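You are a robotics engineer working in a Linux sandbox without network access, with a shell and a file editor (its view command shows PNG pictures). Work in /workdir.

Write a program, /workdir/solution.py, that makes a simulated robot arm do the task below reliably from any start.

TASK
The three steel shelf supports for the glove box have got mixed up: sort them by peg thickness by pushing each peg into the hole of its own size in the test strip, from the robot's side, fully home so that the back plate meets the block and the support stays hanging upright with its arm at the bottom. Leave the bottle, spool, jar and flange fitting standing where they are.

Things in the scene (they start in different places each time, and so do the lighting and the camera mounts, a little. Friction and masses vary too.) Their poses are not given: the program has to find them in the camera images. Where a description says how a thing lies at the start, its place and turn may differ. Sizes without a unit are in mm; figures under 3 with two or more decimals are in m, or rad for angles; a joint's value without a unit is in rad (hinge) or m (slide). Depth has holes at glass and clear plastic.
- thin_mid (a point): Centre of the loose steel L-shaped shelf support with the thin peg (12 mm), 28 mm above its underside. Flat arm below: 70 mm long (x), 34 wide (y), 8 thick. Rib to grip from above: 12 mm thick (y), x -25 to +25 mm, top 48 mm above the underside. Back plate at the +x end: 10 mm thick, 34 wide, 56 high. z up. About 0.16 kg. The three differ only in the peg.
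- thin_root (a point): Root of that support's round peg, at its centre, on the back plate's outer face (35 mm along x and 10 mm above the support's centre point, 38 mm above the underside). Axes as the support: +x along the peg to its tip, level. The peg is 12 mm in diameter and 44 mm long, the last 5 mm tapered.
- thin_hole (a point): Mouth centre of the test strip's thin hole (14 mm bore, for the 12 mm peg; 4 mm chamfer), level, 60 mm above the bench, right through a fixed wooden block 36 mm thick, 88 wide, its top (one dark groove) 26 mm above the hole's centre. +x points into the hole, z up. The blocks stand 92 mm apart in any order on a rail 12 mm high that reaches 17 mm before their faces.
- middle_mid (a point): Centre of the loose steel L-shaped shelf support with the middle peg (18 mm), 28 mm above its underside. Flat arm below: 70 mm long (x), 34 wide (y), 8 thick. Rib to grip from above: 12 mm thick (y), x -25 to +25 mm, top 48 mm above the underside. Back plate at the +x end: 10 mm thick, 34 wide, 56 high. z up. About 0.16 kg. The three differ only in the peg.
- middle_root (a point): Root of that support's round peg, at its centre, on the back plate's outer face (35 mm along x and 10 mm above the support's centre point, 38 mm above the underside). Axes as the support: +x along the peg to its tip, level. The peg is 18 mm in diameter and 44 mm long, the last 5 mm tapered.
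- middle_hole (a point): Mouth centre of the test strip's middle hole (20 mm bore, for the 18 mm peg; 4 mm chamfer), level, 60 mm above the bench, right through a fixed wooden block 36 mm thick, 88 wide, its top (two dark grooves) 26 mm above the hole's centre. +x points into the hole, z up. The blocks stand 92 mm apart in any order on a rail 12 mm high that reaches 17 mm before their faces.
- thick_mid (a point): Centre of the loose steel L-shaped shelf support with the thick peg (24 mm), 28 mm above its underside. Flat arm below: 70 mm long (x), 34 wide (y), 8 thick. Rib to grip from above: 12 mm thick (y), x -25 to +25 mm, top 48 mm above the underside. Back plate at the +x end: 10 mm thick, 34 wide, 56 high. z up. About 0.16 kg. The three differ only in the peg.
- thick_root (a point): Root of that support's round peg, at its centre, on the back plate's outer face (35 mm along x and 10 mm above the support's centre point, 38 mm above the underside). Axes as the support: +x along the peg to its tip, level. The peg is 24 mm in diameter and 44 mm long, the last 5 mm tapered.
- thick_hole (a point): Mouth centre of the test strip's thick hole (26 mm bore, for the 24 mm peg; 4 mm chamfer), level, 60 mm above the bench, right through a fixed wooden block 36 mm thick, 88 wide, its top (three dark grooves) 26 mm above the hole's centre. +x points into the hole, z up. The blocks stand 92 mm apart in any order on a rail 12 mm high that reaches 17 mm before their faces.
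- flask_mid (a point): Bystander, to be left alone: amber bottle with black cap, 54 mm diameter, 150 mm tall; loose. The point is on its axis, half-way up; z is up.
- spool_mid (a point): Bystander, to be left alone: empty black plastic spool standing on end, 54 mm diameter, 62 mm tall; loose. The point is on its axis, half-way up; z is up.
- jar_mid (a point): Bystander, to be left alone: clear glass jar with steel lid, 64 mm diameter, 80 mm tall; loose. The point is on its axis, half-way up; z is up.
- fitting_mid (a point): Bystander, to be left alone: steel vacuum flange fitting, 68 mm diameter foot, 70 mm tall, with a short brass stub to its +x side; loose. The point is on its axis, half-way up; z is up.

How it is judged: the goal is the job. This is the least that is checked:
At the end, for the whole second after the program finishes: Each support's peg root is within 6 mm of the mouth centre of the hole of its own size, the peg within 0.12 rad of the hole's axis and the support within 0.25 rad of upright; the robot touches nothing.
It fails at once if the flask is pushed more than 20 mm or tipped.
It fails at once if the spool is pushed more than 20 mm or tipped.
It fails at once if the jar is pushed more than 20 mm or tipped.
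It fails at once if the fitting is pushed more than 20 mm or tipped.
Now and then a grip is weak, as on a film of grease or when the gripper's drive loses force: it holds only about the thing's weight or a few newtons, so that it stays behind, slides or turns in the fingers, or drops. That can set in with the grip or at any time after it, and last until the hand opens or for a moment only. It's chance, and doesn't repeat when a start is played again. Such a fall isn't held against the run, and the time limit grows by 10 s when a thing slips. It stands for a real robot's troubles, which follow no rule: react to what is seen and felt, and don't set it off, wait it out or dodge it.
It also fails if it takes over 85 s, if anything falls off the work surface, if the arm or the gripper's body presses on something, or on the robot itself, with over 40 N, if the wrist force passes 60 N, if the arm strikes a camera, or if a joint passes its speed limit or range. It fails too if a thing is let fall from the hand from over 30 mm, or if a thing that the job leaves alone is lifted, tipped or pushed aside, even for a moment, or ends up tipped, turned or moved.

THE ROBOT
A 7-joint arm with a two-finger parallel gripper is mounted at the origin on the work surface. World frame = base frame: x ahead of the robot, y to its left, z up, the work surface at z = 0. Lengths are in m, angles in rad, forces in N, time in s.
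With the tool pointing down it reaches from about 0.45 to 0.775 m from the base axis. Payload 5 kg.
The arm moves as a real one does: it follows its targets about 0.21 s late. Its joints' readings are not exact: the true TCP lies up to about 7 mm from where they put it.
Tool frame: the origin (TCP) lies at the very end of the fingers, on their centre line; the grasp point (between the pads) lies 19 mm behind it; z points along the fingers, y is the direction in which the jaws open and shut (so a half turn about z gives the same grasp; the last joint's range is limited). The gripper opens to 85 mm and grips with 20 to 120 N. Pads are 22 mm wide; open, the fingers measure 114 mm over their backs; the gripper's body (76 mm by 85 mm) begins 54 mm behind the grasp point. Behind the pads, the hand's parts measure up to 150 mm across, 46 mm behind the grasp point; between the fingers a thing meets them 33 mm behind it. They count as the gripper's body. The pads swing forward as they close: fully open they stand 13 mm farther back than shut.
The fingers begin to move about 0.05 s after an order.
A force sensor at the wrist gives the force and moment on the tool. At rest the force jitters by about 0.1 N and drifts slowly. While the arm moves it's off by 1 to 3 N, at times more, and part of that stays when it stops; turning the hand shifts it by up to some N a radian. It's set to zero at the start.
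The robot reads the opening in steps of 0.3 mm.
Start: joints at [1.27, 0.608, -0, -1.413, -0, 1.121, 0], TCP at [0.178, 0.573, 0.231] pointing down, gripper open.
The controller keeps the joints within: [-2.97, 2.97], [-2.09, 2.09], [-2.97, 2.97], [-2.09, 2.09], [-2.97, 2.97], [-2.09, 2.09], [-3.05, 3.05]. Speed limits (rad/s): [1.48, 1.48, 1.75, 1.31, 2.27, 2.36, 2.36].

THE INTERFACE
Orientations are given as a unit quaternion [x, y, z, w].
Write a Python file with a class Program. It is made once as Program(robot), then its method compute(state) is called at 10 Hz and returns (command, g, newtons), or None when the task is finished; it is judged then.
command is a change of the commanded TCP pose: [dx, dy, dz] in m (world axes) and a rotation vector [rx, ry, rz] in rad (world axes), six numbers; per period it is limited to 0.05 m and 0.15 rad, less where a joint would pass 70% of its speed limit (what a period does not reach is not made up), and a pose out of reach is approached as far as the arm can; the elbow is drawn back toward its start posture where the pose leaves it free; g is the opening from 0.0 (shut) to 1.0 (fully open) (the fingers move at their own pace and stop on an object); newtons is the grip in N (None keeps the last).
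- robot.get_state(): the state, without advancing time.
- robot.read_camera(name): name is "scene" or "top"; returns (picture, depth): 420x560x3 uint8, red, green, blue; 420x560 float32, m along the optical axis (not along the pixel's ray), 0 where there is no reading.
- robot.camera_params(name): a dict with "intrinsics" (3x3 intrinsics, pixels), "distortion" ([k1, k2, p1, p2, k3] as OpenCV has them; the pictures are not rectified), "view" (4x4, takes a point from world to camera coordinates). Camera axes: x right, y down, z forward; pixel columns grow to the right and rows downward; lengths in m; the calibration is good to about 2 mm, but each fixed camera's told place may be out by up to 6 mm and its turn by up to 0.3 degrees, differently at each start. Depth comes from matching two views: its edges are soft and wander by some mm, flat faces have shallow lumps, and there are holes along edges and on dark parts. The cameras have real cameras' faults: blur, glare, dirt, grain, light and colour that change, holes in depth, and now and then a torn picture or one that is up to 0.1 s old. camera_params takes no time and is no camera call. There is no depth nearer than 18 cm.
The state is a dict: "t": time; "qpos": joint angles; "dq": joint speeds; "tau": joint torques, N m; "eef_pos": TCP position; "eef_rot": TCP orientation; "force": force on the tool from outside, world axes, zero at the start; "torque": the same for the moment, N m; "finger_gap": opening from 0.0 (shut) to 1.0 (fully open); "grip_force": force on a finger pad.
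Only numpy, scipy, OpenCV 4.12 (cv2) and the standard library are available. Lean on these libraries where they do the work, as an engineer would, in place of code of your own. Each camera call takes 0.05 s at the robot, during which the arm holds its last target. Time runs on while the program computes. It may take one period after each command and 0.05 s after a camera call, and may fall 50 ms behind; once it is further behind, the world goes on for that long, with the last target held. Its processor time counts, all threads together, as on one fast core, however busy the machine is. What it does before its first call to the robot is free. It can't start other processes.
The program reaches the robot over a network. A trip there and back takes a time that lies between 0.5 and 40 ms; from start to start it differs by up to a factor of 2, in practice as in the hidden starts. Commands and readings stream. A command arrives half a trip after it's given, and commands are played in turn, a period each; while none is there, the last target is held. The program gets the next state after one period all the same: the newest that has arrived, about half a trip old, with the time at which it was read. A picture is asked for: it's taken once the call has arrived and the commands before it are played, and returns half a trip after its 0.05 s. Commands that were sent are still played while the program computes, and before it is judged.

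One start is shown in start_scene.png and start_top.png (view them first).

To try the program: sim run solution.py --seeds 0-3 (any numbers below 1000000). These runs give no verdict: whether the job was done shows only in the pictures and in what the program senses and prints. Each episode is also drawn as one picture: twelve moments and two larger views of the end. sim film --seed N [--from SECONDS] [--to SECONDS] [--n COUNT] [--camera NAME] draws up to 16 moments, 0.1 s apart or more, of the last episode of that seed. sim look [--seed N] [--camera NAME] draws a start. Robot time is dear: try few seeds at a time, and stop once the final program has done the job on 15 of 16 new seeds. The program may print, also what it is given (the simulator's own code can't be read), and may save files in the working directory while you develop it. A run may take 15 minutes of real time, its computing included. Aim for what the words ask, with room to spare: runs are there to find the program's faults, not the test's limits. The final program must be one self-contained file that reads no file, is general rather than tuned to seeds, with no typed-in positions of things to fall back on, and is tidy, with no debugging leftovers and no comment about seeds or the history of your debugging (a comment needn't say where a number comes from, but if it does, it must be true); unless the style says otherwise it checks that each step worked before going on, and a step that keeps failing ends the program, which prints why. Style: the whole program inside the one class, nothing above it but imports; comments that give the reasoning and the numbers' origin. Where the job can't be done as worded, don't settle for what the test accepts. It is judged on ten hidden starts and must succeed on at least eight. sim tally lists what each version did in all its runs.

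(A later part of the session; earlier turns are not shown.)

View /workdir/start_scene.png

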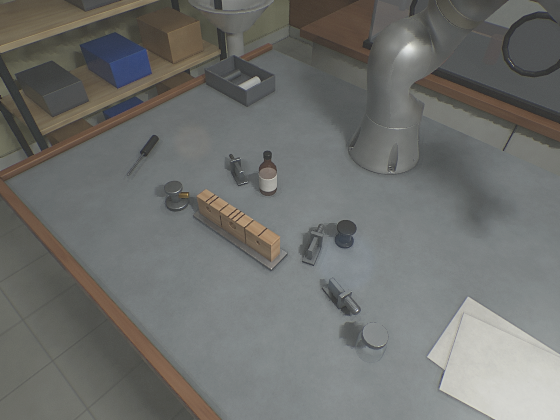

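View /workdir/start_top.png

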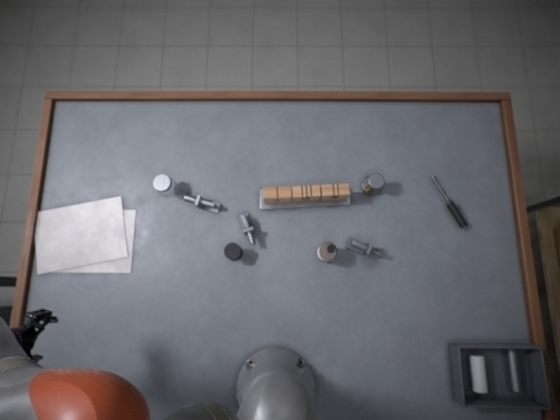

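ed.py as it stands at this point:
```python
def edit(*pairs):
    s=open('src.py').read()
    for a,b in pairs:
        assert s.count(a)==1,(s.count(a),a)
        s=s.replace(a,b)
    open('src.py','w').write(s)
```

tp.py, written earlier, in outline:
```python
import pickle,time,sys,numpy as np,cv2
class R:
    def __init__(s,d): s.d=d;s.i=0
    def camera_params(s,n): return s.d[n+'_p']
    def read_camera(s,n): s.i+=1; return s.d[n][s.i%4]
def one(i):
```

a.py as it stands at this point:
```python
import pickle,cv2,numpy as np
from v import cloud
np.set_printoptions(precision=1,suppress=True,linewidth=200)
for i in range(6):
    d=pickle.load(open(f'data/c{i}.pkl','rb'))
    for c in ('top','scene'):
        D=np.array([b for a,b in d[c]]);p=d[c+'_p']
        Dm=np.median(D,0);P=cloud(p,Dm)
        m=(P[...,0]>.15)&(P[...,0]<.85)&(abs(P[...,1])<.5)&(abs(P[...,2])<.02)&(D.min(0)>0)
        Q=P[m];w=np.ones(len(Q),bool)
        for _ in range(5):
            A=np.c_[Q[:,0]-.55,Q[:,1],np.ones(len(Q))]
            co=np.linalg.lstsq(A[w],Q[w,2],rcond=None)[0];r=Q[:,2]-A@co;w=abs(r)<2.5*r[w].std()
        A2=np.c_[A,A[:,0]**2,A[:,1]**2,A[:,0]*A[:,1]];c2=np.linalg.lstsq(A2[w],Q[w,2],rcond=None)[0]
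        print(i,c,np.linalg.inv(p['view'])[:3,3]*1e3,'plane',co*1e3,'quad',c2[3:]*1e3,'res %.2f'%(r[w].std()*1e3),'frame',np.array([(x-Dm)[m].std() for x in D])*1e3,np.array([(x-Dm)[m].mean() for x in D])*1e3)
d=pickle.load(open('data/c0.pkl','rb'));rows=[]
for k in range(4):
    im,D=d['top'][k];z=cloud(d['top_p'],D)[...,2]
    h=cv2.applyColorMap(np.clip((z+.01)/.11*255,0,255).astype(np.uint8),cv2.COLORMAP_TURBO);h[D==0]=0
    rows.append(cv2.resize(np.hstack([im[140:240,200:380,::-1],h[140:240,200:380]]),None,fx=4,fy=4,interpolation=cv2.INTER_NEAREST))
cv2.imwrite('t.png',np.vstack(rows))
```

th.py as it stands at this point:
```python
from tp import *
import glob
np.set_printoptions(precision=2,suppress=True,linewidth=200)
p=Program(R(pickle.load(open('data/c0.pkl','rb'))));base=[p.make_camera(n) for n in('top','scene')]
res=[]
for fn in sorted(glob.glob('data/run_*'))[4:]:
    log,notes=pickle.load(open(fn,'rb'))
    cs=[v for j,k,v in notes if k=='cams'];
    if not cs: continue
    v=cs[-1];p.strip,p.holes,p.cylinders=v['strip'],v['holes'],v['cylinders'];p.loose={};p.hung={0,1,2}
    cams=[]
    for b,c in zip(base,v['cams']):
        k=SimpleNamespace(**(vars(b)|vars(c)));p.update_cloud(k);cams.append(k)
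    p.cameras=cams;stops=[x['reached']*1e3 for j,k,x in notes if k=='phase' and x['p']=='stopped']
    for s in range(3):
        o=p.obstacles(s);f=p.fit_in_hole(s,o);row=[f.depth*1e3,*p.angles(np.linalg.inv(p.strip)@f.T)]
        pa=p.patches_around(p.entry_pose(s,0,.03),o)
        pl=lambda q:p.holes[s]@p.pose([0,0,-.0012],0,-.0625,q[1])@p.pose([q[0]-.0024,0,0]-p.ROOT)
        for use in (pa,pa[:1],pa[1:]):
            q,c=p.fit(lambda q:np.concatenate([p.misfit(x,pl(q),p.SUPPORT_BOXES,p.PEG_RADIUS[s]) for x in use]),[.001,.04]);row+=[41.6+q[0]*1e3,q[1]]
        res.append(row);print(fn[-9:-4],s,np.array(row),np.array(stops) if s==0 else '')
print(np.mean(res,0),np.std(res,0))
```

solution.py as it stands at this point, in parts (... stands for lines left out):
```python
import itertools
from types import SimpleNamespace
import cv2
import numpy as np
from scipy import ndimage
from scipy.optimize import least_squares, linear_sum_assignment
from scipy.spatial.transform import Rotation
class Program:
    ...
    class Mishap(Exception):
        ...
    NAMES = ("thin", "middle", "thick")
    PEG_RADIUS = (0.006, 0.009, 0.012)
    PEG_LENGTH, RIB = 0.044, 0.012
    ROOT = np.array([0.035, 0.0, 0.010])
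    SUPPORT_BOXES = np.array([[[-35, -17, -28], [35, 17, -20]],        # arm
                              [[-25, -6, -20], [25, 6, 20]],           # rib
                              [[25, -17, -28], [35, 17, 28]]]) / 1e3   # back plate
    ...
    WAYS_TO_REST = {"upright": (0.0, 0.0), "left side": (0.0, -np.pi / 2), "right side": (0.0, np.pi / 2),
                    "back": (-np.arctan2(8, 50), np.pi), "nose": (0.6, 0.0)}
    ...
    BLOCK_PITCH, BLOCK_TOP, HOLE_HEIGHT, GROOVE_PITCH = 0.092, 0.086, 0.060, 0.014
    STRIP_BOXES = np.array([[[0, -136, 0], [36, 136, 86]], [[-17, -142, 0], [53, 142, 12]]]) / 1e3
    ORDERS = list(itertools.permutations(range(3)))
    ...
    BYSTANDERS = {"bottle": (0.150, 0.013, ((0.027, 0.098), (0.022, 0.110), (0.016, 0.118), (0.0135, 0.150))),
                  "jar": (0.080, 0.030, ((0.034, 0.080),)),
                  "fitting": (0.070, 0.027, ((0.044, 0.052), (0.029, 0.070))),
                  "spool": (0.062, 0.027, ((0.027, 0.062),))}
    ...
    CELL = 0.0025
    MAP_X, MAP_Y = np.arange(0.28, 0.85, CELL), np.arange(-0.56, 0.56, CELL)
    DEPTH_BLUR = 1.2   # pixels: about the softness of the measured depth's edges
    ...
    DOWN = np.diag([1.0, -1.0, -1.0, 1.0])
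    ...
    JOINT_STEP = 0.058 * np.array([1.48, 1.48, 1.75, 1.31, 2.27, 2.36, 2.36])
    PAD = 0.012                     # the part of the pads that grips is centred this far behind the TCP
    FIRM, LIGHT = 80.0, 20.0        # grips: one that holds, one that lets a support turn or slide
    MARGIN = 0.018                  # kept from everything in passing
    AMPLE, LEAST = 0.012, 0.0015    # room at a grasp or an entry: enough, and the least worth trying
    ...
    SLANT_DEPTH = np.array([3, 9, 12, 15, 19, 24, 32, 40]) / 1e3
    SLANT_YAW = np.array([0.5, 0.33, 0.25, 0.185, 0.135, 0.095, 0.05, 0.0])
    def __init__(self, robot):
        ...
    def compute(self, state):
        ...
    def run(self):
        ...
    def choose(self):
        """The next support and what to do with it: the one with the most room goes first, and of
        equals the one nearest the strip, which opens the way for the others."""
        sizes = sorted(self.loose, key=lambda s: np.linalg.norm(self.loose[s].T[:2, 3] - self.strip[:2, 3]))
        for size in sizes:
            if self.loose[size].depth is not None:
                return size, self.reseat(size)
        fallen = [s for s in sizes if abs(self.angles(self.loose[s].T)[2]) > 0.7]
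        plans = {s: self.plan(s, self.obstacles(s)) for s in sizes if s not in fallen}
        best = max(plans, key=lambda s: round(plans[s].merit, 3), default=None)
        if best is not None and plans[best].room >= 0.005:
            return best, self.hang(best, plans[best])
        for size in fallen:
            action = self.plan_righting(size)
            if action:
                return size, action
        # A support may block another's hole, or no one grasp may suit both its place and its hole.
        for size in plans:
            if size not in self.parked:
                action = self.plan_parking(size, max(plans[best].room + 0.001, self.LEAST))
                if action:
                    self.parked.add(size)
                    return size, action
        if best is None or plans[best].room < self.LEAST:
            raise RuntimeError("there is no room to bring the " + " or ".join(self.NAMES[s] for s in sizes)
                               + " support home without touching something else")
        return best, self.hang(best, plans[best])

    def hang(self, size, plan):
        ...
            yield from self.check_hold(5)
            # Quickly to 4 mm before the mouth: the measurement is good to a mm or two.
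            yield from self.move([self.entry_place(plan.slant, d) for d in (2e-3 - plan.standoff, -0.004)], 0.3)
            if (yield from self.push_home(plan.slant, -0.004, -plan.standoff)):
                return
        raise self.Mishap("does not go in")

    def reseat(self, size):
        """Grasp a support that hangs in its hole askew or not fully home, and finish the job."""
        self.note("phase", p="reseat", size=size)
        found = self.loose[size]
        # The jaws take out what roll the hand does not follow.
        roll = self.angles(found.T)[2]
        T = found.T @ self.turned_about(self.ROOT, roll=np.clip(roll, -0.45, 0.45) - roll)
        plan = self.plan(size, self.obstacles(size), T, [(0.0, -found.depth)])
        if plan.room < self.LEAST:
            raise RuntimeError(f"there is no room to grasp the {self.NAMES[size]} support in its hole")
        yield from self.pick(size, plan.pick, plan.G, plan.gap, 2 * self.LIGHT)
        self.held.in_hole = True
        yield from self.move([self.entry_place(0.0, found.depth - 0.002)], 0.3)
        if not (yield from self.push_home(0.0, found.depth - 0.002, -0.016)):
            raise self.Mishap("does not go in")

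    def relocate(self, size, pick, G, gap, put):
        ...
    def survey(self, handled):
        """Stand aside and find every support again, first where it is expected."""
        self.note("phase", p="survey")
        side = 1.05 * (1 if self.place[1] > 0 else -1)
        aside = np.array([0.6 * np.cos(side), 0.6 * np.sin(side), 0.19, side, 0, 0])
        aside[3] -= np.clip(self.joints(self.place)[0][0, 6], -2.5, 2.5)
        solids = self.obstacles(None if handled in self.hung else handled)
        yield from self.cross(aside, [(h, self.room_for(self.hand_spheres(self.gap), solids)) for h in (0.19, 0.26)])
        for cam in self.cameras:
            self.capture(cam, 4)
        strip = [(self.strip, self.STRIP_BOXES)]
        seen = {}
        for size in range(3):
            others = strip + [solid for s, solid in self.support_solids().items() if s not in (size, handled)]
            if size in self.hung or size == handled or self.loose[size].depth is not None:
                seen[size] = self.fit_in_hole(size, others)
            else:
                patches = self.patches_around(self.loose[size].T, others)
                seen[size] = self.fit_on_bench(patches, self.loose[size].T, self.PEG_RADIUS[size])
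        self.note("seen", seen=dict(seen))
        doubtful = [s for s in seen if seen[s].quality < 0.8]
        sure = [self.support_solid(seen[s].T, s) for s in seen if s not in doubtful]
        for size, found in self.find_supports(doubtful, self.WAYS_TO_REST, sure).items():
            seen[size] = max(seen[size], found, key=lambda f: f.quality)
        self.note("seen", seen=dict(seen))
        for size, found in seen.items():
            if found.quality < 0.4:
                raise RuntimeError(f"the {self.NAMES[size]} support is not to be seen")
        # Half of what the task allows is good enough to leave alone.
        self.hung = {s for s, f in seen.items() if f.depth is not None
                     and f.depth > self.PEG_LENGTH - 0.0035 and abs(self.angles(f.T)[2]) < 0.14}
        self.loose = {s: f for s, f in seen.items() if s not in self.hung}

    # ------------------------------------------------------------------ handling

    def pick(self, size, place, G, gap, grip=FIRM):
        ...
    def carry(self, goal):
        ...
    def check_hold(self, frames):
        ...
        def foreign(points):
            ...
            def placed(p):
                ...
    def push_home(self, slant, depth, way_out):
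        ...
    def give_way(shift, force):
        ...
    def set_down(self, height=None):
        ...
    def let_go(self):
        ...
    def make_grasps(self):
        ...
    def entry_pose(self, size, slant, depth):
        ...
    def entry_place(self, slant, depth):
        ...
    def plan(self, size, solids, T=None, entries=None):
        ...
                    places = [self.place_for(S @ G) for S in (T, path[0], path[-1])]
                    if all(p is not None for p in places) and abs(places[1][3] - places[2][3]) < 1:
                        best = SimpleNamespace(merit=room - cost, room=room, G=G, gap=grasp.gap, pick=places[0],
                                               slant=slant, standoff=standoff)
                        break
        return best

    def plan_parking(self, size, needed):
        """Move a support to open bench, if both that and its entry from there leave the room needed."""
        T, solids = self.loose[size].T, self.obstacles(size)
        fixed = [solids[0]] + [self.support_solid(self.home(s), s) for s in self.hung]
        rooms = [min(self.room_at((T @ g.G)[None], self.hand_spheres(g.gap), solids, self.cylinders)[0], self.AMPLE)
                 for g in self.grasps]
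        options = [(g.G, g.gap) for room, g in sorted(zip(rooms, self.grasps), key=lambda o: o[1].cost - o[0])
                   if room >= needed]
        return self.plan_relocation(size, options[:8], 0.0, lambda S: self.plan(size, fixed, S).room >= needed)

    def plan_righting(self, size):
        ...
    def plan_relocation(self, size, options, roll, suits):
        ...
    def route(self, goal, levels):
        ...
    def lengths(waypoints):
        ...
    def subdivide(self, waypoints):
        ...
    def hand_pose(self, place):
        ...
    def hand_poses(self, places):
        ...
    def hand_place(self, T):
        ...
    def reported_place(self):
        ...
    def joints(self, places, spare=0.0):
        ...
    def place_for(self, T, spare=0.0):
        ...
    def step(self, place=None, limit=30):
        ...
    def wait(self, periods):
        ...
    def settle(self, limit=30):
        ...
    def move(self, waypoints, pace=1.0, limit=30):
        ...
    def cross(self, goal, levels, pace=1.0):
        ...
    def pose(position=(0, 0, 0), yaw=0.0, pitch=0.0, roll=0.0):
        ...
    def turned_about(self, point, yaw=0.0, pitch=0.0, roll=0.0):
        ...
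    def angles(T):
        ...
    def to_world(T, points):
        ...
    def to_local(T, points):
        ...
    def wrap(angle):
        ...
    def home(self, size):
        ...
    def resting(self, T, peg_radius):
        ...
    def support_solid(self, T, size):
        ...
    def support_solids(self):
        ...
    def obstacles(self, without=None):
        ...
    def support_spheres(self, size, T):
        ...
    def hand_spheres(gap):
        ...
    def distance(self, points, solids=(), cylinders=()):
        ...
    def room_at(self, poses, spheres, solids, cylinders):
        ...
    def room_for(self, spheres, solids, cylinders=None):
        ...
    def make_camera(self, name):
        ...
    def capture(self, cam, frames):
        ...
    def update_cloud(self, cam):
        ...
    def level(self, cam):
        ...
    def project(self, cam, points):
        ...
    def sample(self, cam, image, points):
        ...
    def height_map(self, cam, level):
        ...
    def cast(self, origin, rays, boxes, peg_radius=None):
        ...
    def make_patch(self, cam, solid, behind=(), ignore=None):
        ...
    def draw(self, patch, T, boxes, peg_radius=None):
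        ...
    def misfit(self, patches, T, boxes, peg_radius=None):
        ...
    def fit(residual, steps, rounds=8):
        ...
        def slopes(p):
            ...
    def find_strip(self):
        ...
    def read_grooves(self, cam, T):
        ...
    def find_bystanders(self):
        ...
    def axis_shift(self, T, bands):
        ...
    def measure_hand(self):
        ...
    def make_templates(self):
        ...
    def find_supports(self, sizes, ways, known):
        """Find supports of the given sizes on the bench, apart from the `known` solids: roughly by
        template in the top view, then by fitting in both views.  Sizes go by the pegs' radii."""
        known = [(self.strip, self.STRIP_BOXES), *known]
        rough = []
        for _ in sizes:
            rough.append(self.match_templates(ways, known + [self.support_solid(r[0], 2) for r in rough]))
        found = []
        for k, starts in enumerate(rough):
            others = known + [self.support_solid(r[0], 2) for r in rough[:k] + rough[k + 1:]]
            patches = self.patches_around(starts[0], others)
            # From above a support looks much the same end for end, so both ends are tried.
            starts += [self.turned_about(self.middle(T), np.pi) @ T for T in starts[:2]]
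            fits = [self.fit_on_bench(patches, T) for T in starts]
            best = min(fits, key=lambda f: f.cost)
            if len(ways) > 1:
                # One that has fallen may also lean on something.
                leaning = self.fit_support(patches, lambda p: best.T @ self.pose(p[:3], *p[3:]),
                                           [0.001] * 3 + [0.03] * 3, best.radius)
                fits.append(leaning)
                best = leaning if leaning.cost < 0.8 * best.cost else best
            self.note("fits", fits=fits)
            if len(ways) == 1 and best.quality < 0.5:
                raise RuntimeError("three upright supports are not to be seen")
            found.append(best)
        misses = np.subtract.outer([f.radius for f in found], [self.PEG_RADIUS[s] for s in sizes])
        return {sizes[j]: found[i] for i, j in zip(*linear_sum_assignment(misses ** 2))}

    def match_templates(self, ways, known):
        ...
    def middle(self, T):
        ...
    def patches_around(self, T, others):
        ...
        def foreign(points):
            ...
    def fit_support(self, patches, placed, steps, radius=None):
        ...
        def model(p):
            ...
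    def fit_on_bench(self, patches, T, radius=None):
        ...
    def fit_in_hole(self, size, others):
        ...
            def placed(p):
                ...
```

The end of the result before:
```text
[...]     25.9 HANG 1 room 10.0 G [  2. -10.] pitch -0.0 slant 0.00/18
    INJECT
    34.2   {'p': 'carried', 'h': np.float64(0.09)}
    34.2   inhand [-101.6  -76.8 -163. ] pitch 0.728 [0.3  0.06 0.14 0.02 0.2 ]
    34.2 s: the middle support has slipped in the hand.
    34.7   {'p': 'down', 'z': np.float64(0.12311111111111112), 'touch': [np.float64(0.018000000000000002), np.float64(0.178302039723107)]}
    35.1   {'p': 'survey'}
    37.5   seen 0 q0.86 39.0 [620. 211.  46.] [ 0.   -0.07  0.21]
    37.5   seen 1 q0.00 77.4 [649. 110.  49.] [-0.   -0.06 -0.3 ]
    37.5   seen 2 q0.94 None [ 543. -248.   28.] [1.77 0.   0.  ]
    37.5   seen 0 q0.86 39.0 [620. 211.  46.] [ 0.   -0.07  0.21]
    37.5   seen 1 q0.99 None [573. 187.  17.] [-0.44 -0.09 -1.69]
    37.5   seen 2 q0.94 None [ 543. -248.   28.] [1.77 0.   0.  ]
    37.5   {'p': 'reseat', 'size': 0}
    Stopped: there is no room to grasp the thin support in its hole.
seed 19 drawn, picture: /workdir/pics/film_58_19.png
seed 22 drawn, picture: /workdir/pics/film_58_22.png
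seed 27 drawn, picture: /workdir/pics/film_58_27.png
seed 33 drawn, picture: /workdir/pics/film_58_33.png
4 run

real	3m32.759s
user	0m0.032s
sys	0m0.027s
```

```bash
cd /workdir; python3 - <<'E'
from ed import edit
edit(
('''        for size in sizes:
            if self.loose[size].depth is not None:
                return size, self.reseat(size)
        fallen = [s for s in sizes if abs(self.angles(self.loose[s].T)[2]) > 0.7]
        plans = {s: self.plan(s, self.obstacles(s)) for s in sizes if s not in fallen}
''','''        lodged = [s for s in sizes if self.loose[s].depth is not None]
        fallen = [s for s in sizes if s not in lodged and abs(self.angles(self.loose[s].T)[2]) > 0.7]
        plans = {s: self.plan_reseating(s) if s in lodged else self.plan(s, self.obstacles(s))
                 for s in sizes if s not in fallen}
'''),
('''        if best is not None and plans[best].room >= 0.005:
            return best, self.hang(best, plans[best])
''','''        finish = self.reseat if best in lodged else self.hang
        if best is not None and plans[best].room >= 0.005:
            return best, finish(best, plans[best])
'''),
("            if size not in self.parked:","            if size not in self.parked and size not in lodged:"),
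('''something else")
        return best, self.hang(best, plans[best])''','''something else")
        return best, finish(best, plans[best])'''),
("def reseat(self, size):","def reseat(self, size, plan):"),
('''        found = self.loose[size]
        # The jaws take out what roll the hand does not follow.
        roll = self.angles(found.T)[2]
        T = found.T @ self.turned_about(self.ROOT, roll=np.clip(roll, -0.45, 0.45) - roll)
        plan = self.plan(size, self.obstacles(size), T, [(0.0, -found.depth)])
        if plan.room < self.LEAST:
            raise RuntimeError(f"there is no room to grasp the {self.NAMES[size]} support in its hole")
''','''        depth = self.loose[size].depth - 0.002
'''),
("self.entry_place(0.0, found.depth - 0.002)","self.entry_place(0.0, depth)"),("self.push_home(0.0, found.depth - 0.002,","self.push_home(0.0, depth,"),
('''    def plan_parking(''','''    def plan_reseating(self, size):
        """The hand follows a lodged support's roll only so far; the jaws take out the rest."""
        found = self.loose[size]
        roll = self.angles(found.T)[2]
        T = found.T @ self.turned_about(self.ROOT, roll=np.clip(roll, -0.45, 0.45) - roll)
        return self.plan(size, self.obstacles(size), T, [(0.0, -found.depth)])

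    def plan_parking('''),
('''        self.loose = {s: f for s, f in seen.items() if s not in self.hung}
''','''        self.loose = {s: f for s, f in seen.items() if s not in self.hung}
        states = [f"{self.NAMES[s]} on the bench" if f.depth is None else
                  f"{self.NAMES[s]} {f.depth * 1e3:.1f} mm in, turned {self.angles(f.T)[2]:+.2f} rad" for s, f in seen.items()]
        print(f"{self.state['t']:.1f} s: seen: {'; '.join(states)}.")
'''),
)
E
cat > by.py <<'E'
from tp import *
import glob
p=Program(R(pickle.load(open('data/c0.pkl','rb'))));base=[p.make_camera(n) for n in('top','scene')]
for fn in sorted(glob.glob('data/run_*'))[4:]:
    try: log,notes=pickle.load(open(fn,'rb'))
    except Exception: continue
    cs=[v for j,k,v in notes if k=='cams']
    if not cs: continue
    v=cs[-1];p.strip=v['strip'];cams=[]
    for b,c in zip(base,v['cams']):
        k=SimpleNamespace(**(vars(b)|vars(c)));p.update_cloud(k);cams.append(k)
    p.top,p.scene=cams
    try: p.find_bystanders()
    except RuntimeError as e: print(fn,e);continue
    print(fn[-9:-4],(np.linalg.norm(np.array(p.cylinders)-v['cylinders'],axis=1)*1e3)[[0,4,5,7]])
E
python3 by.py
cat > mk.py <<'E'
import ast
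s=open('src.py').read();L=s.split('\n');drop=set()
for n in ast.walk(ast.parse(s)):
    if isinstance(n,ast.Expr) and isinstance(n.value,ast.Call) and getattr(n.value.func,'attr','')=='note': drop|=set(range(n.lineno-1,n.end_lineno))
s='\n'.join(l for i,l in enumerate(L) if i not in drop).replace("                fits.append(leaning)\n","")
open('solution.py','w').write(s)
E
python3 mk.py; cat solution.py | sed -n 1,420p; awk 'length>120' solution.py | wc -l
```

```text
32741 [0.5 1.4 0.4 1.3]
32737 [0.4 0.9 1.  1.6]
32740 [0.8 0.3 0.3 0.5]
32742 [0.8 0.6 0.6 1.1]
13217 [0.9 1.9 0.8 0.2]
13211 [0.7 0.5 1.4 0.5]
13216 [0.7 0.4 0.8 0.6]
13212 [1.6 0.6 0.6 0. ]
27998 [0.7 0.7 0.9 1.1]
27995 [1.3 0.6 1.  0.2]
27996 [0.2 1.3 0.3 0.4]
_9642 [0.4 1.4 1.4 0.7]
_9640 [0.9 1.5 0.8 0.9]
_9638 [0.4 0.7 0.7 0.5]
_9641 [0.7 0.2 0.8 0.7]
import contextlib
import itertools
from types import SimpleNamespace

import cv2
import numpy as np
from scipy import ndimage
from scipy.optimize import least_squares, linear_sum_assignment
from scipy.spatial.transform import Rotation


class Program:
    """Sorts three shelf supports into the holes of the test strip.

    Things are found by fitting drawn depth to measured depth.  The cameras and the arm are each
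    out by more than the pegs' 1 mm of play, so the scene camera also measures the hand before
    a grasp and the held support before it enters, and the wrist sensor guides the last bit.
    Whenever a step goes wrong, the arm stands aside, looks again and plans afresh.

    The job is one generator that yields a command a period.  Poses are 4x4 matrices; units are
    m, rad, N and s.  A support's `size` is 0, 1 or 2, from thin to thick.
    """

    class Mishap(Exception):
        """A step failed in a way that a fresh look and another try may mend."""

    # The parts, from the task's description.  Boxes are (low corner, high corner).
    NAMES = ("thin", "middle", "thick")
    PEG_RADIUS = (0.006, 0.009, 0.012)
    PEG_LENGTH, RIB = 0.044, 0.012
    ROOT = np.array([0.035, 0.0, 0.010])
    SUPPORT_BOXES = np.array([[[-35, -17, -28], [35, 17, -20]],        # arm
                              [[-25, -6, -20], [25, 6, 20]],           # rib
                              [[25, -17, -28], [35, 17, 28]]]) / 1e3   # back plate
    # (pitch, roll) in which a support can rest.  On its back it lies on the plate's top and the
    # rib's end; on its nose, on the peg's tip and the plate's foot.
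    WAYS_TO_REST = {"upright": (0.0, 0.0), "left side": (0.0, -np.pi / 2), "right side": (0.0, np.pi / 2),
                    "back": (-np.arctan2(8, 50), np.pi), "nose": (0.6, 0.0)}
    # The strip's frame lies on the bench under the mouth of the centre block's hole.  The rail's
    # length and the grooves' spacing are read off the pictures.
    BLOCK_PITCH, BLOCK_TOP, HOLE_HEIGHT, GROOVE_PITCH = 0.092, 0.086, 0.060, 0.014
    STRIP_BOXES = np.array([[[0, -136, 0], [36, 136, 86]], [[-17, -142, 0], [53, 142, 12]]]) / 1e3
    ORDERS = list(itertools.permutations(range(3)))
    # Bystanders: height and radius of the top face, then the upright cylinders (radius, top) that
    # enclose the thing.  What the task does not give is read off the pictures.
    BYSTANDERS = {"bottle": (0.150, 0.013, ((0.027, 0.098), (0.022, 0.110), (0.016, 0.118), (0.0135, 0.150))),
                  "jar": (0.080, 0.030, ((0.034, 0.080),)),
                  "fitting": (0.070, 0.027, ((0.044, 0.052), (0.029, 0.070))),
                  "spool": (0.062, 0.027, ((0.027, 0.062),))}

    # Maps seen from above cover the bench ahead of the arm, in cells a little under a pixel.
    CELL = 0.0025
    MAP_X, MAP_Y = np.arange(0.28, 0.85, CELL), np.arange(-0.56, 0.56, CELL)
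    DEPTH_BLUR = 1.2   # pixels: about the softness of the measured depth's edges

    # The hand's `place` is [x, y, z, yaw, pitch, roll], the angles counted from pointing down.
    DOWN = np.diag([1.0, -1.0, -1.0, 1.0])
    # Most a joint may turn in a period: 58 % of its speed limit, as the controller cuts at 70 %.
    JOINT_STEP = 0.058 * np.array([1.48, 1.48, 1.75, 1.31, 2.27, 2.36, 2.36])
    PAD = 0.012                     # the part of the pads that grips is centred this far behind the TCP
    FIRM, LIGHT = 80.0, 35.0        # grips: one that holds, one that lets a hole turn the support
    MARGIN = 0.018                  # kept from everything in passing
    AMPLE, LEAST = 0.010, 0.0015    # room at a grasp or an entry: enough, and the least worth trying
    # Yaw that a peg can have against its hole, by the depth of its tip.  Taper and chamfer leave
    # it free for 9 mm; after that r / cos(yaw) + tan(yaw) * (depth - 9 mm) / 2 <= r + 0.8 mm.
    SLANT_DEPTH = np.array([3, 9, 12, 15, 19, 24, 32, 40]) / 1e3
    SLANT_YAW = np.array([0.5, 0.33, 0.25, 0.185, 0.135, 0.095, 0.05, 0.0])

    def __init__(self, robot):
        self.robot = robot
        self.templates = self.make_templates()
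        self.grasps = self.make_grasps()
        self.loose = {}              # size: what was seen of each support that is not yet home
        self.hung = set()
        self.parked = set()
        self.gap, self.grip = 0.085, self.FIRM
        self.held = None             # the support in the hand, if any
        self.error = np.zeros(3)     # where the cameras see the TCP, less where the joints put it
        self.job = self.run()

    def compute(self, state):
        self.state = state
        try:
            return next(self.job, None)
        except RuntimeError as reason:
            print(f"Stopped: {reason}.")
        except self.Mishap:
            print("Stopped: the hand ran into something while standing aside.")
        return None

    # ------------------------------------------------------------------ the job

    def run(self):
        self.cameras = self.top, self.scene = self.make_camera("top"), self.make_camera("scene")
        for cam in self.cameras:
            self.capture(cam, 6)
            self.level(cam)
        self.find_strip()
        self.find_bystanders()
        self.loose = self.find_supports([0, 1, 2], ["upright"], [])
        self.place = self.reported_place()
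        tries = [0, 0, 0]
        while self.loose:
            size, action = self.choose()
            tries[size] += 1
            if tries[size] > 6:
                raise RuntimeError(f"the {self.NAMES[size]} support is not home after six tries")
            try:
                yield from action
            except self.Mishap as mishap:
                print(f"{self.state['t']:.1f} s: the {self.NAMES[size]} support {mishap}.")
                yield from self.set_down()
            # A look takes some 4 s; the last one, a mere check, is not worth overrunning 85 s for.
            if size not in self.hung or (not self.loose and self.state["t"] < 77):
                yield from self.survey(None if size in self.hung else size)
        print(f"{self.state['t']:.1f} s: all three supports are home.")

    def choose(self):
        """The next support and what to do with it: the one with the most room goes first, and of
        equals the one nearest the strip, which opens the way for the others."""
        sizes = sorted(self.loose, key=lambda s: np.linalg.norm(self.loose[s].T[:2, 3] - self.strip[:2, 3]))
        lodged = [s for s in sizes if self.loose[s].depth is not None]
        fallen = [s for s in sizes if s not in lodged and abs(self.angles(self.loose[s].T)[2]) > 0.7]
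        plans = {s: self.plan_reseating(s) if s in lodged else self.plan(s, self.obstacles(s))
                 for s in sizes if s not in fallen}
        best = max(plans, key=lambda s: round(plans[s].merit, 3), default=None)
        finish = self.reseat if best in lodged else self.hang
        if best is not None and plans[best].room >= 0.005:
            return best, finish(best, plans[best])
        for size in fallen:
            action = self.plan_righting(size)
            if action:
                return size, action
        # A support may block another's hole, or no one grasp may suit both its place and its hole.
        for size in plans:
            if size not in self.parked and size not in lodged:
                action = self.plan_parking(size, max(plans[best].room + 0.001, self.LEAST))
                if action:
                    self.parked.add(size)
                    return size, action
        if best is None or plans[best].room < self.LEAST:
            raise RuntimeError("there is no room to bring the " + " or ".join(self.NAMES[s] for s in sizes)
                               + " support home without touching something else")
        return best, finish(best, plans[best])

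    def hang(self, size, plan):
        yield from self.pick(size, plan.pick, plan.G, plan.gap)
        start = self.place_for(self.entry_pose(size, plan.slant, -plan.standoff) @ plan.G)
        yield from self.carry(start)
        if self.place[2] > start[2] + 0.015:
            # A support that has turned in the fingers would strike the bench on the way down.
            yield from self.check_hold(3)
            yield from self.move([np.r_[start[:2], self.place[2], start[3:]]])
        yield from self.move([start])
        for _ in range(3):
            self.held.G = yield from self.check_hold(5)
            places = [self.entry_place(plan.slant, d) for d in np.linspace(-plan.standoff, self.PEG_LENGTH, 8)]
            if self.room_for(self.hand_spheres(self.RIB), self.obstacles(size))(places).min() < 0:
                raise self.Mishap("sits in the hand so that there is no room to push it in")
            # Quickly to 4 mm before the mouth: the measurement is good to a mm or two.
            yield from self.move([self.entry_place(plan.slant, d) for d in (2e-3 - plan.standoff, -0.004)], 0.3)
            if (yield from self.push_home(plan.slant, -0.004, -plan.standoff)):
                return
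        raise self.Mishap("does not go in")

    def reseat(self, size, plan):
        """Grasp a support that hangs in its hole askew or not fully home, and finish the job."""
        depth = self.loose[size].depth - 0.002
        yield from self.pick(size, plan.pick, plan.G, plan.gap, self.LIGHT)
        self.held.in_hole = True
        yield from self.move([self.entry_place(0.0, depth)], 0.3)
        if not (yield from self.push_home(0.0, depth, -0.016)):
            raise self.Mishap("does not go in")

    def relocate(self, size, pick, G, gap, put):
        """Set a support down elsewhere, and draw the hand back along its fingers."""
        yield from self.pick(size, pick, G, gap)
        yield from self.carry(put + [0, 0, 0.025, 0, 0, 0])
        yield from self.set_down()
        yield from self.move([self.place - np.r_[0.04 * self.hand_pose(self.place)[:3, 2], 0, 0, 0]], 0.5)

    def survey(self, lost):
        """Stand aside and find every support again, first where it is expected.  `lost` is the one,
        if any, that may be anywhere."""
        side = 1.05 * (1 if self.place[1] > 0 else -1)
        aside = np.array([0.6 * np.cos(side), 0.6 * np.sin(side), 0.19, side, 0, 0])
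        aside[3] -= np.clip(self.joints(self.place)[0][0, 6], -2.5, 2.5)
        solids = self.obstacles(lost)
        yield from self.cross(aside, [(h, self.room_for(self.hand_spheres(self.gap), solids)) for h in (0.19, 0.26)])
        for cam in self.cameras:
            self.capture(cam, 4)
        strip = [(self.strip, self.STRIP_BOXES)]
        seen = {}
        for size in range(3):
            others = strip + [solid for s, solid in self.support_solids().items() if s not in (size, lost)]
            if size in self.hung or size == lost or self.loose[size].depth is not None:
                seen[size] = self.fit_in_hole(size, others)
            else:
                patches = self.patches_around(self.loose[size].T, others)
                seen[size] = self.fit_on_bench(patches, self.loose[size].T, self.PEG_RADIUS[size])
        doubtful = [s for s in seen if seen[s].quality < 0.8]
        sure = [self.support_solid(seen[s].T, s) for s in seen if s not in doubtful]
        for size, found in self.find_supports(doubtful, self.WAYS_TO_REST, sure).items():
            tip = self.to_world(found.T, self.ROOT + [self.PEG_LENGTH, 0, 0])
            if found.quality > seen[size].quality and self.distance(tip, strip) > -0.008:   # else it is in its hole
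                seen[size] = found
        for size, found in seen.items():
            if found.quality < 0.3:
                raise RuntimeError(f"the {self.NAMES[size]} support is not to be seen")
        # Let go, a support droops by its peg's play (2 mm in 32) until the foot of its plate, 38 mm
        # below, meets the block.  That draws its root out by 2.4 mm; the rest is for measuring error.
        self.hung = {s for s, f in seen.items() if f.depth is not None
                     and f.depth > self.PEG_LENGTH - 0.005 and abs(self.angles(f.T)[2]) < 0.17}
        self.loose = {s: f for s, f in seen.items() if s not in self.hung}
        states = [f"{self.NAMES[s]} on the bench" if f.depth is None else
                  f"{self.NAMES[s]} {f.depth * 1e3:.1f} mm in, turned {self.angles(f.T)[2]:+.2f} rad" for s, f in seen.items()]
        print(f"{self.state['t']:.1f} s: seen: {'; '.join(states)}.")

    # ------------------------------------------------------------------ handling

    def pick(self, size, place, G, gap, grip=FIRM):
        """Grasp a support from above.  G is the hand's pose in the support's frame."""
        self.gap, self.grip = gap, grip
        width = self.RIB if G[0, 3] < self.ROOT[0] else 2 * self.PEG_RADIUS[size]
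        room = self.room_for(self.hand_spheres(gap), self.obstacles())
        yield from self.cross(place, [(h, room) for h in (0.12, 0.18, 0.26)])
        self.measure_hand()
        yield from self.move([np.r_[place[:2], self.place[2], place[3:]]])
        yield from self.move([place])
        yield from self.settle()
        self.gap = 0.0
        yield from self.wait(4)
        if abs(self.state["finger_gap"] * 0.085 - width) > 0.004:
            self.gap = gap
            raise self.Mishap("was missed by the fingers")
        self.held = SimpleNamespace(size=size, G=G, guesses=[G], gap=gap, in_hole=False,
                                    width=self.state["finger_gap"] * 0.085)

    def carry(self, goal):
        """Carry the held support to above the goal.  It goes as low as it can, and round the
        bystanders rather than over them: should it fall, it falls little and on none of them."""
        size, solids = self.held.size, self.obstacles(self.held.size)
        hand = self.room_for(self.hand_spheres(self.held.width), solids)
        spheres = self.support_spheres(size, np.linalg.inv(self.held.G))
        over = self.room_for(spheres, solids)
        around = self.room_for(spheres, solids, [(x, y, radius, 1.0) for x, y, radius, _ in self.cylinders])
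        levels = [(goal[2] + rise, lambda p: np.minimum(hand(p), around(p))) for rise in (0, 0.018, 0.056, 0.086)]
        levels += [(goal[2] + rise, lambda p: np.minimum(hand(p), over(p))) for rise in (0.1, 0.16, 0.22)]
        yield from self.cross(goal, levels, 0.85)

    def check_hold(self, frames):
        """Measure how the support really sits in the hand, and return that as a grasp G.  The jaws
        fix its yaw and roll."""
        yield from self.settle()
        self.measure_hand(frames)
        size, hand = self.held.size, self.hand_pose(self.place)
        expected = hand @ np.linalg.inv(self.held.G)
        spheres = self.hand_spheres(self.held.width)
        centres, solids = self.to_world(hand, spheres[:, :3]), self.obstacles(size)

        def foreign(points):
            to_hand = (np.linalg.norm(points[..., None, :] - centres, axis=-1) - spheres[:, 3]).min(-1)
            local = self.to_local(expected, points)
            return (((to_hand < 0.003) & (local[..., 0] < 0.02)) | (local[..., 2] > 0.045)
                    | ((self.distance(points, solids[1:], self.cylinders) < 0.005) & (points[..., 2] > 0.006)))

        reach = np.array([[[-0.035, -0.017, -0.06], [0.079, 0.017, 0.028]]])
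        patches = [self.make_patch(self.scene, (expected, reach), solids[:1], foreign)]
        pads = self.to_world(self.held.G, np.array([0, 0, -self.PAD]))

        def fit(pitch, drop, steps):
            def placed(p):
                return expected @ self.pose(p[:3] - [0, 0, drop]) @ self.turned_about(pads, pitch=pitch + p[3:].sum())
            return self.fit_support(patches, placed, steps, self.PEG_RADIUS[size], apart=False)

        fits = []
        for pitch, drop in ((0, 0), (0, 0.016), (0.4, 0.004), (0.8, 0.004), (1.2, 0.004)):
            fits.append(fit(pitch, drop, [0.001, 0.001, 0.001, 0.03]))
            if fits[-1].quality > 0.75:
                break
        found = min(fits, key=lambda f: f.cost)
        moved = np.linalg.inv(expected) @ found.T
        G = np.linalg.inv(found.T) @ hand
        # More than errors of measurement account for: the grip is not to be trusted.
        if (found.quality < 0.5 or abs(self.angles(moved)[1]) > 0.13
                or np.linalg.norm(self.to_world(moved, pads) - pads) > 0.011):
            self.held.guesses = [G] if found.quality > 0.7 else [self.held.G, G]
            raise self.Mishap("has slipped in the hand")
        if abs(self.angles(moved)[1]) < 0.07:   # within the measurement's scatter: it has not turned
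            G = np.linalg.inv(fit(0, 0, [0.001] * 3).T) @ hand
        G[1, 3] *= 0.6   # the jaws centre it, so sideways the hand's own measurement counts as well
        return G

    def push_home(self, slant, depth, way_out):
        """Push the peg in from the given depth of its tip, giving way to side forces, and let go
        once the plate meets the block.  If it sticks, draw back to `way_out` and return False.

        Contact is about 12 N/mm stiff and the arm runs three periods behind, so the hand creeps
        where contact is due, and against resistance leads the arm by only 1.2 mm (15 N)."""
        size, axes = self.held.size, self.strip[:3, :3]
        yield from self.settle()
        zero, shift, trail = self.state["force"], np.zeros(3), []
        for _ in range(160):
            force = (self.state["force"] - zero) @ axes
            reached = depth - (self.place - self.reported_place())[:3] @ axes[:, 0]
            self.held.in_hole = reached > 0.02
            trail = trail + [reached] if force[0] < -1.8 else []
            at_end = reached > self.PEG_LENGTH - 0.0035
            patience = 4 if at_end else 12
            if force[0] < -9 and len(trail) >= patience and reached - trail[-patience] < 0.0004:
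                break
            # A weak grip slides instead: the plate has met the block if that began where it should.
            if trail and self.PEG_LENGTH - 0.003 < trail[0] < reached - 0.0015 and reached > self.PEG_LENGTH + 0.001:
                break
            if reached > self.PEG_LENGTH + 0.007:
                raise self.Mishap("gave way in the hand while being pushed")
            if force[0] < -5:
                depth = min(depth + 0.0004, reached + 0.0012)
            elif depth > self.PEG_LENGTH - 0.0045:
                depth += 0.00055
            else:
                depth += 0.0008 if depth < (0.028 if slant else 0.016) else 0.0013
            if not (at_end and force[0] < -5):
                shift = self.give_way(shift, force)
            yield from self.step(self.entry_place(slant, depth) + np.r_[axes @ shift, 0, 0, 0], 45)
        if at_end:
            yield from self.step(self.entry_place(slant, reached + 0.0003) + np.r_[axes @ shift, 0, 0, 0], 45)
            yield from self.let_go()
            del self.loose[size]
            self.hung.add(size)
            return True
        print(f"{self.state['t']:.1f} s: the {self.NAMES[size]} peg sticks {reached * 1e3:.0f} mm in.")
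        for depth in np.arange(reached, way_out, -0.0015):
            self.held.in_hole = depth > 0.015
            shift = self.give_way(shift, (self.state["force"] - zero) @ axes)
            yield from self.step(self.entry_place(slant, depth) + np.r_[axes @ shift, 0, 0, 0], 45)
        return False

    @staticmethod
    def give_way(shift, force):
        """Shift the hand with the side force, by about a third of the deflection each period.
        The first newton may be the sensor's own."""
        side = np.r_[0, force[1:] - np.clip(force[1:], -1, 1)]
        return np.clip(shift + np.clip(3e-5 * side, -0.0004, 0.0004), -0.008, 0.008)

    def set_down(self):
        """Lower whatever is held until it touches the bench, and let go.  The last stretch is felt
        out, and all of that between two guesses if it is not clear how it sits in the hand."""
        held = self.held
        if held and not held.in_hole:
            poses = [self.hand_pose(self.place) @ np.linalg.inv(G) for G in held.guesses]
            touch = [self.place[2] - T[2, 3] + self.resting(T, self.PEG_RADIUS[held.size])[2, 3] for T in poses]
            # Hanging nose down, a support reaches at most 50 mm lower than when level.
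            above = min(self.place[2], max(touch) + 0.007, min(touch) + 0.05)
            with contextlib.suppress(self.Mishap):   # it may yet slip out on the way
                yield from self.move([np.r_[self.place[:2], above, self.place[3:]]], 0.5, np.inf)
                yield from self.settle(np.inf)
                zero = self.state["force"][2]
                # The bench takes its weight, 1.6 N, and a little more.
                while self.place[2] > min(touch) - 0.007 and self.state["force"][2] < min(zero + 2.5, 6):
                    yield from self.step(self.place - [0, 0, 0.0009, 0, 0, 0], np.inf)
        yield from self.let_go()

    def let_go(self):
        if self.held:
            self.gap, self.held = self.held.gap, None
        for _ in range(4):
            yield from self.step(limit=np.inf)

    # ------------------------------------------------------------------ planning

    def make_grasps(self):
        """Ways to grip the rib that keep clear of the support's arm and plate, each with a cost in
        the same unit as room.  Best is upright, low and forward, near the centre of mass; a tilted,
        high or narrow grasp keeps the hand's wide parts from something tall."""
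        own = [(np.eye(4), self.SUPPORT_BOXES[[0, 2]])]
        grasps = []
        for x, z, pitch, gap in itertools.product((0.002, -0.005, -0.012, -0.018), (0.002, 0.008, 0.013),
                                                  (0, 0.2, -0.2, 0.4, -0.4, 0.6, -0.6), (0.036, 0.026)):
            G = self.pose([x, 0, z], pitch=pitch) @ self.DOWN @ self.pose([0, 0, self.PAD])
            if self.room_for(self.hand_spheres(self.RIB), own, [])(self.hand_place(G))[0] > 0.007:
                cost = 0.06 * (0.002 - x) + 0.15 * (z - 0.002) + 0.006 * abs(pitch) + 0.1 * (0.036 - gap)
                leans = np.array([self.turned_about(np.array([x, 0, z]), roll=lean) @ G for lean in (0, 0.13, -0.13)])
                grasps.append(SimpleNamespace(G=G, gap=gap, cost=cost, leans=leans))
        return sorted(grasps, key=lambda g: g.cost)

    def entry_pose(self, size, slant, depth):
        """The support's pose with its tip at a depth in the hole.  With a slant it comes in yawed,
        its tail swung clear of something before the strip, and straightens as the bore demands."""
        yaw = np.sign(slant) * min(abs(slant), np.interp(depth, self.SLANT_DEPTH, self.SLANT_YAW))
        pivot = max(0.004, (depth - 0.001) / 2)   # half-way along the length that is in the bore
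        return (self.holes[size] @ self.pose([pivot, 0, 0], yaw)
                @ self.pose([depth - pivot - self.PEG_LENGTH, 0, 0] - self.ROOT))

    def entry_place(self, slant, depth):
        place = self.hand_place(self.entry_pose(self.held.size, slant, depth) @ self.held.G)
        place[3] = self.place[3] + self.wrap(place[3] - self.place[3])
        return place

    def approach(self, T, grasp, solids):
        """The room for a grasp of a support at T, and the hand's pose on it before the jaws close.
        The hand leans sideways if that gains enough; the jaws then rock the support square."""
        rooms = self.room_at(T @ grasp.leans, self.hand_spheres(grasp.gap), solids, self.cylinders)
        rooms = np.minimum(rooms, self.AMPLE) - [0, 0.003, 0.003]
        return rooms.max(), grasp.leans[rooms.argmax()]

    def plan(self, size, solids, T=None, entries=None):
        """The grasp and the entry (slant, standoff) that leave the most room for their cost."""
        T = self.loose[size].T if T is None else T
        entries = entries or [(0.0, 0.018), (0.0, 0.010), *((s * a, 0.012) for a in (0.17, 0.33, 0.48) for s in (1, -1))]
        # Support and hand along each entry.  Only the support may touch the strip.
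        body = self.support_spheres(size, np.eye(4))
        paths = []
        for slant, standoff in entries:
            path = np.array([self.entry_pose(size, slant, d) for d in np.linspace(-standoff, self.PEG_LENGTH, 13)])
            room = self.room_at(path, body, solids[1:], self.cylinders).min()
            paths.append((slant, standoff, path, room, 0.006 * abs(slant) + 0.1 * max(0.018 - abs(standoff), 0)))
        best = SimpleNamespace(merit=-1.0, room=-1.0)
        for grasp in self.grasps:
            if self.AMPLE - grasp.cost <= best.merit:
11
```

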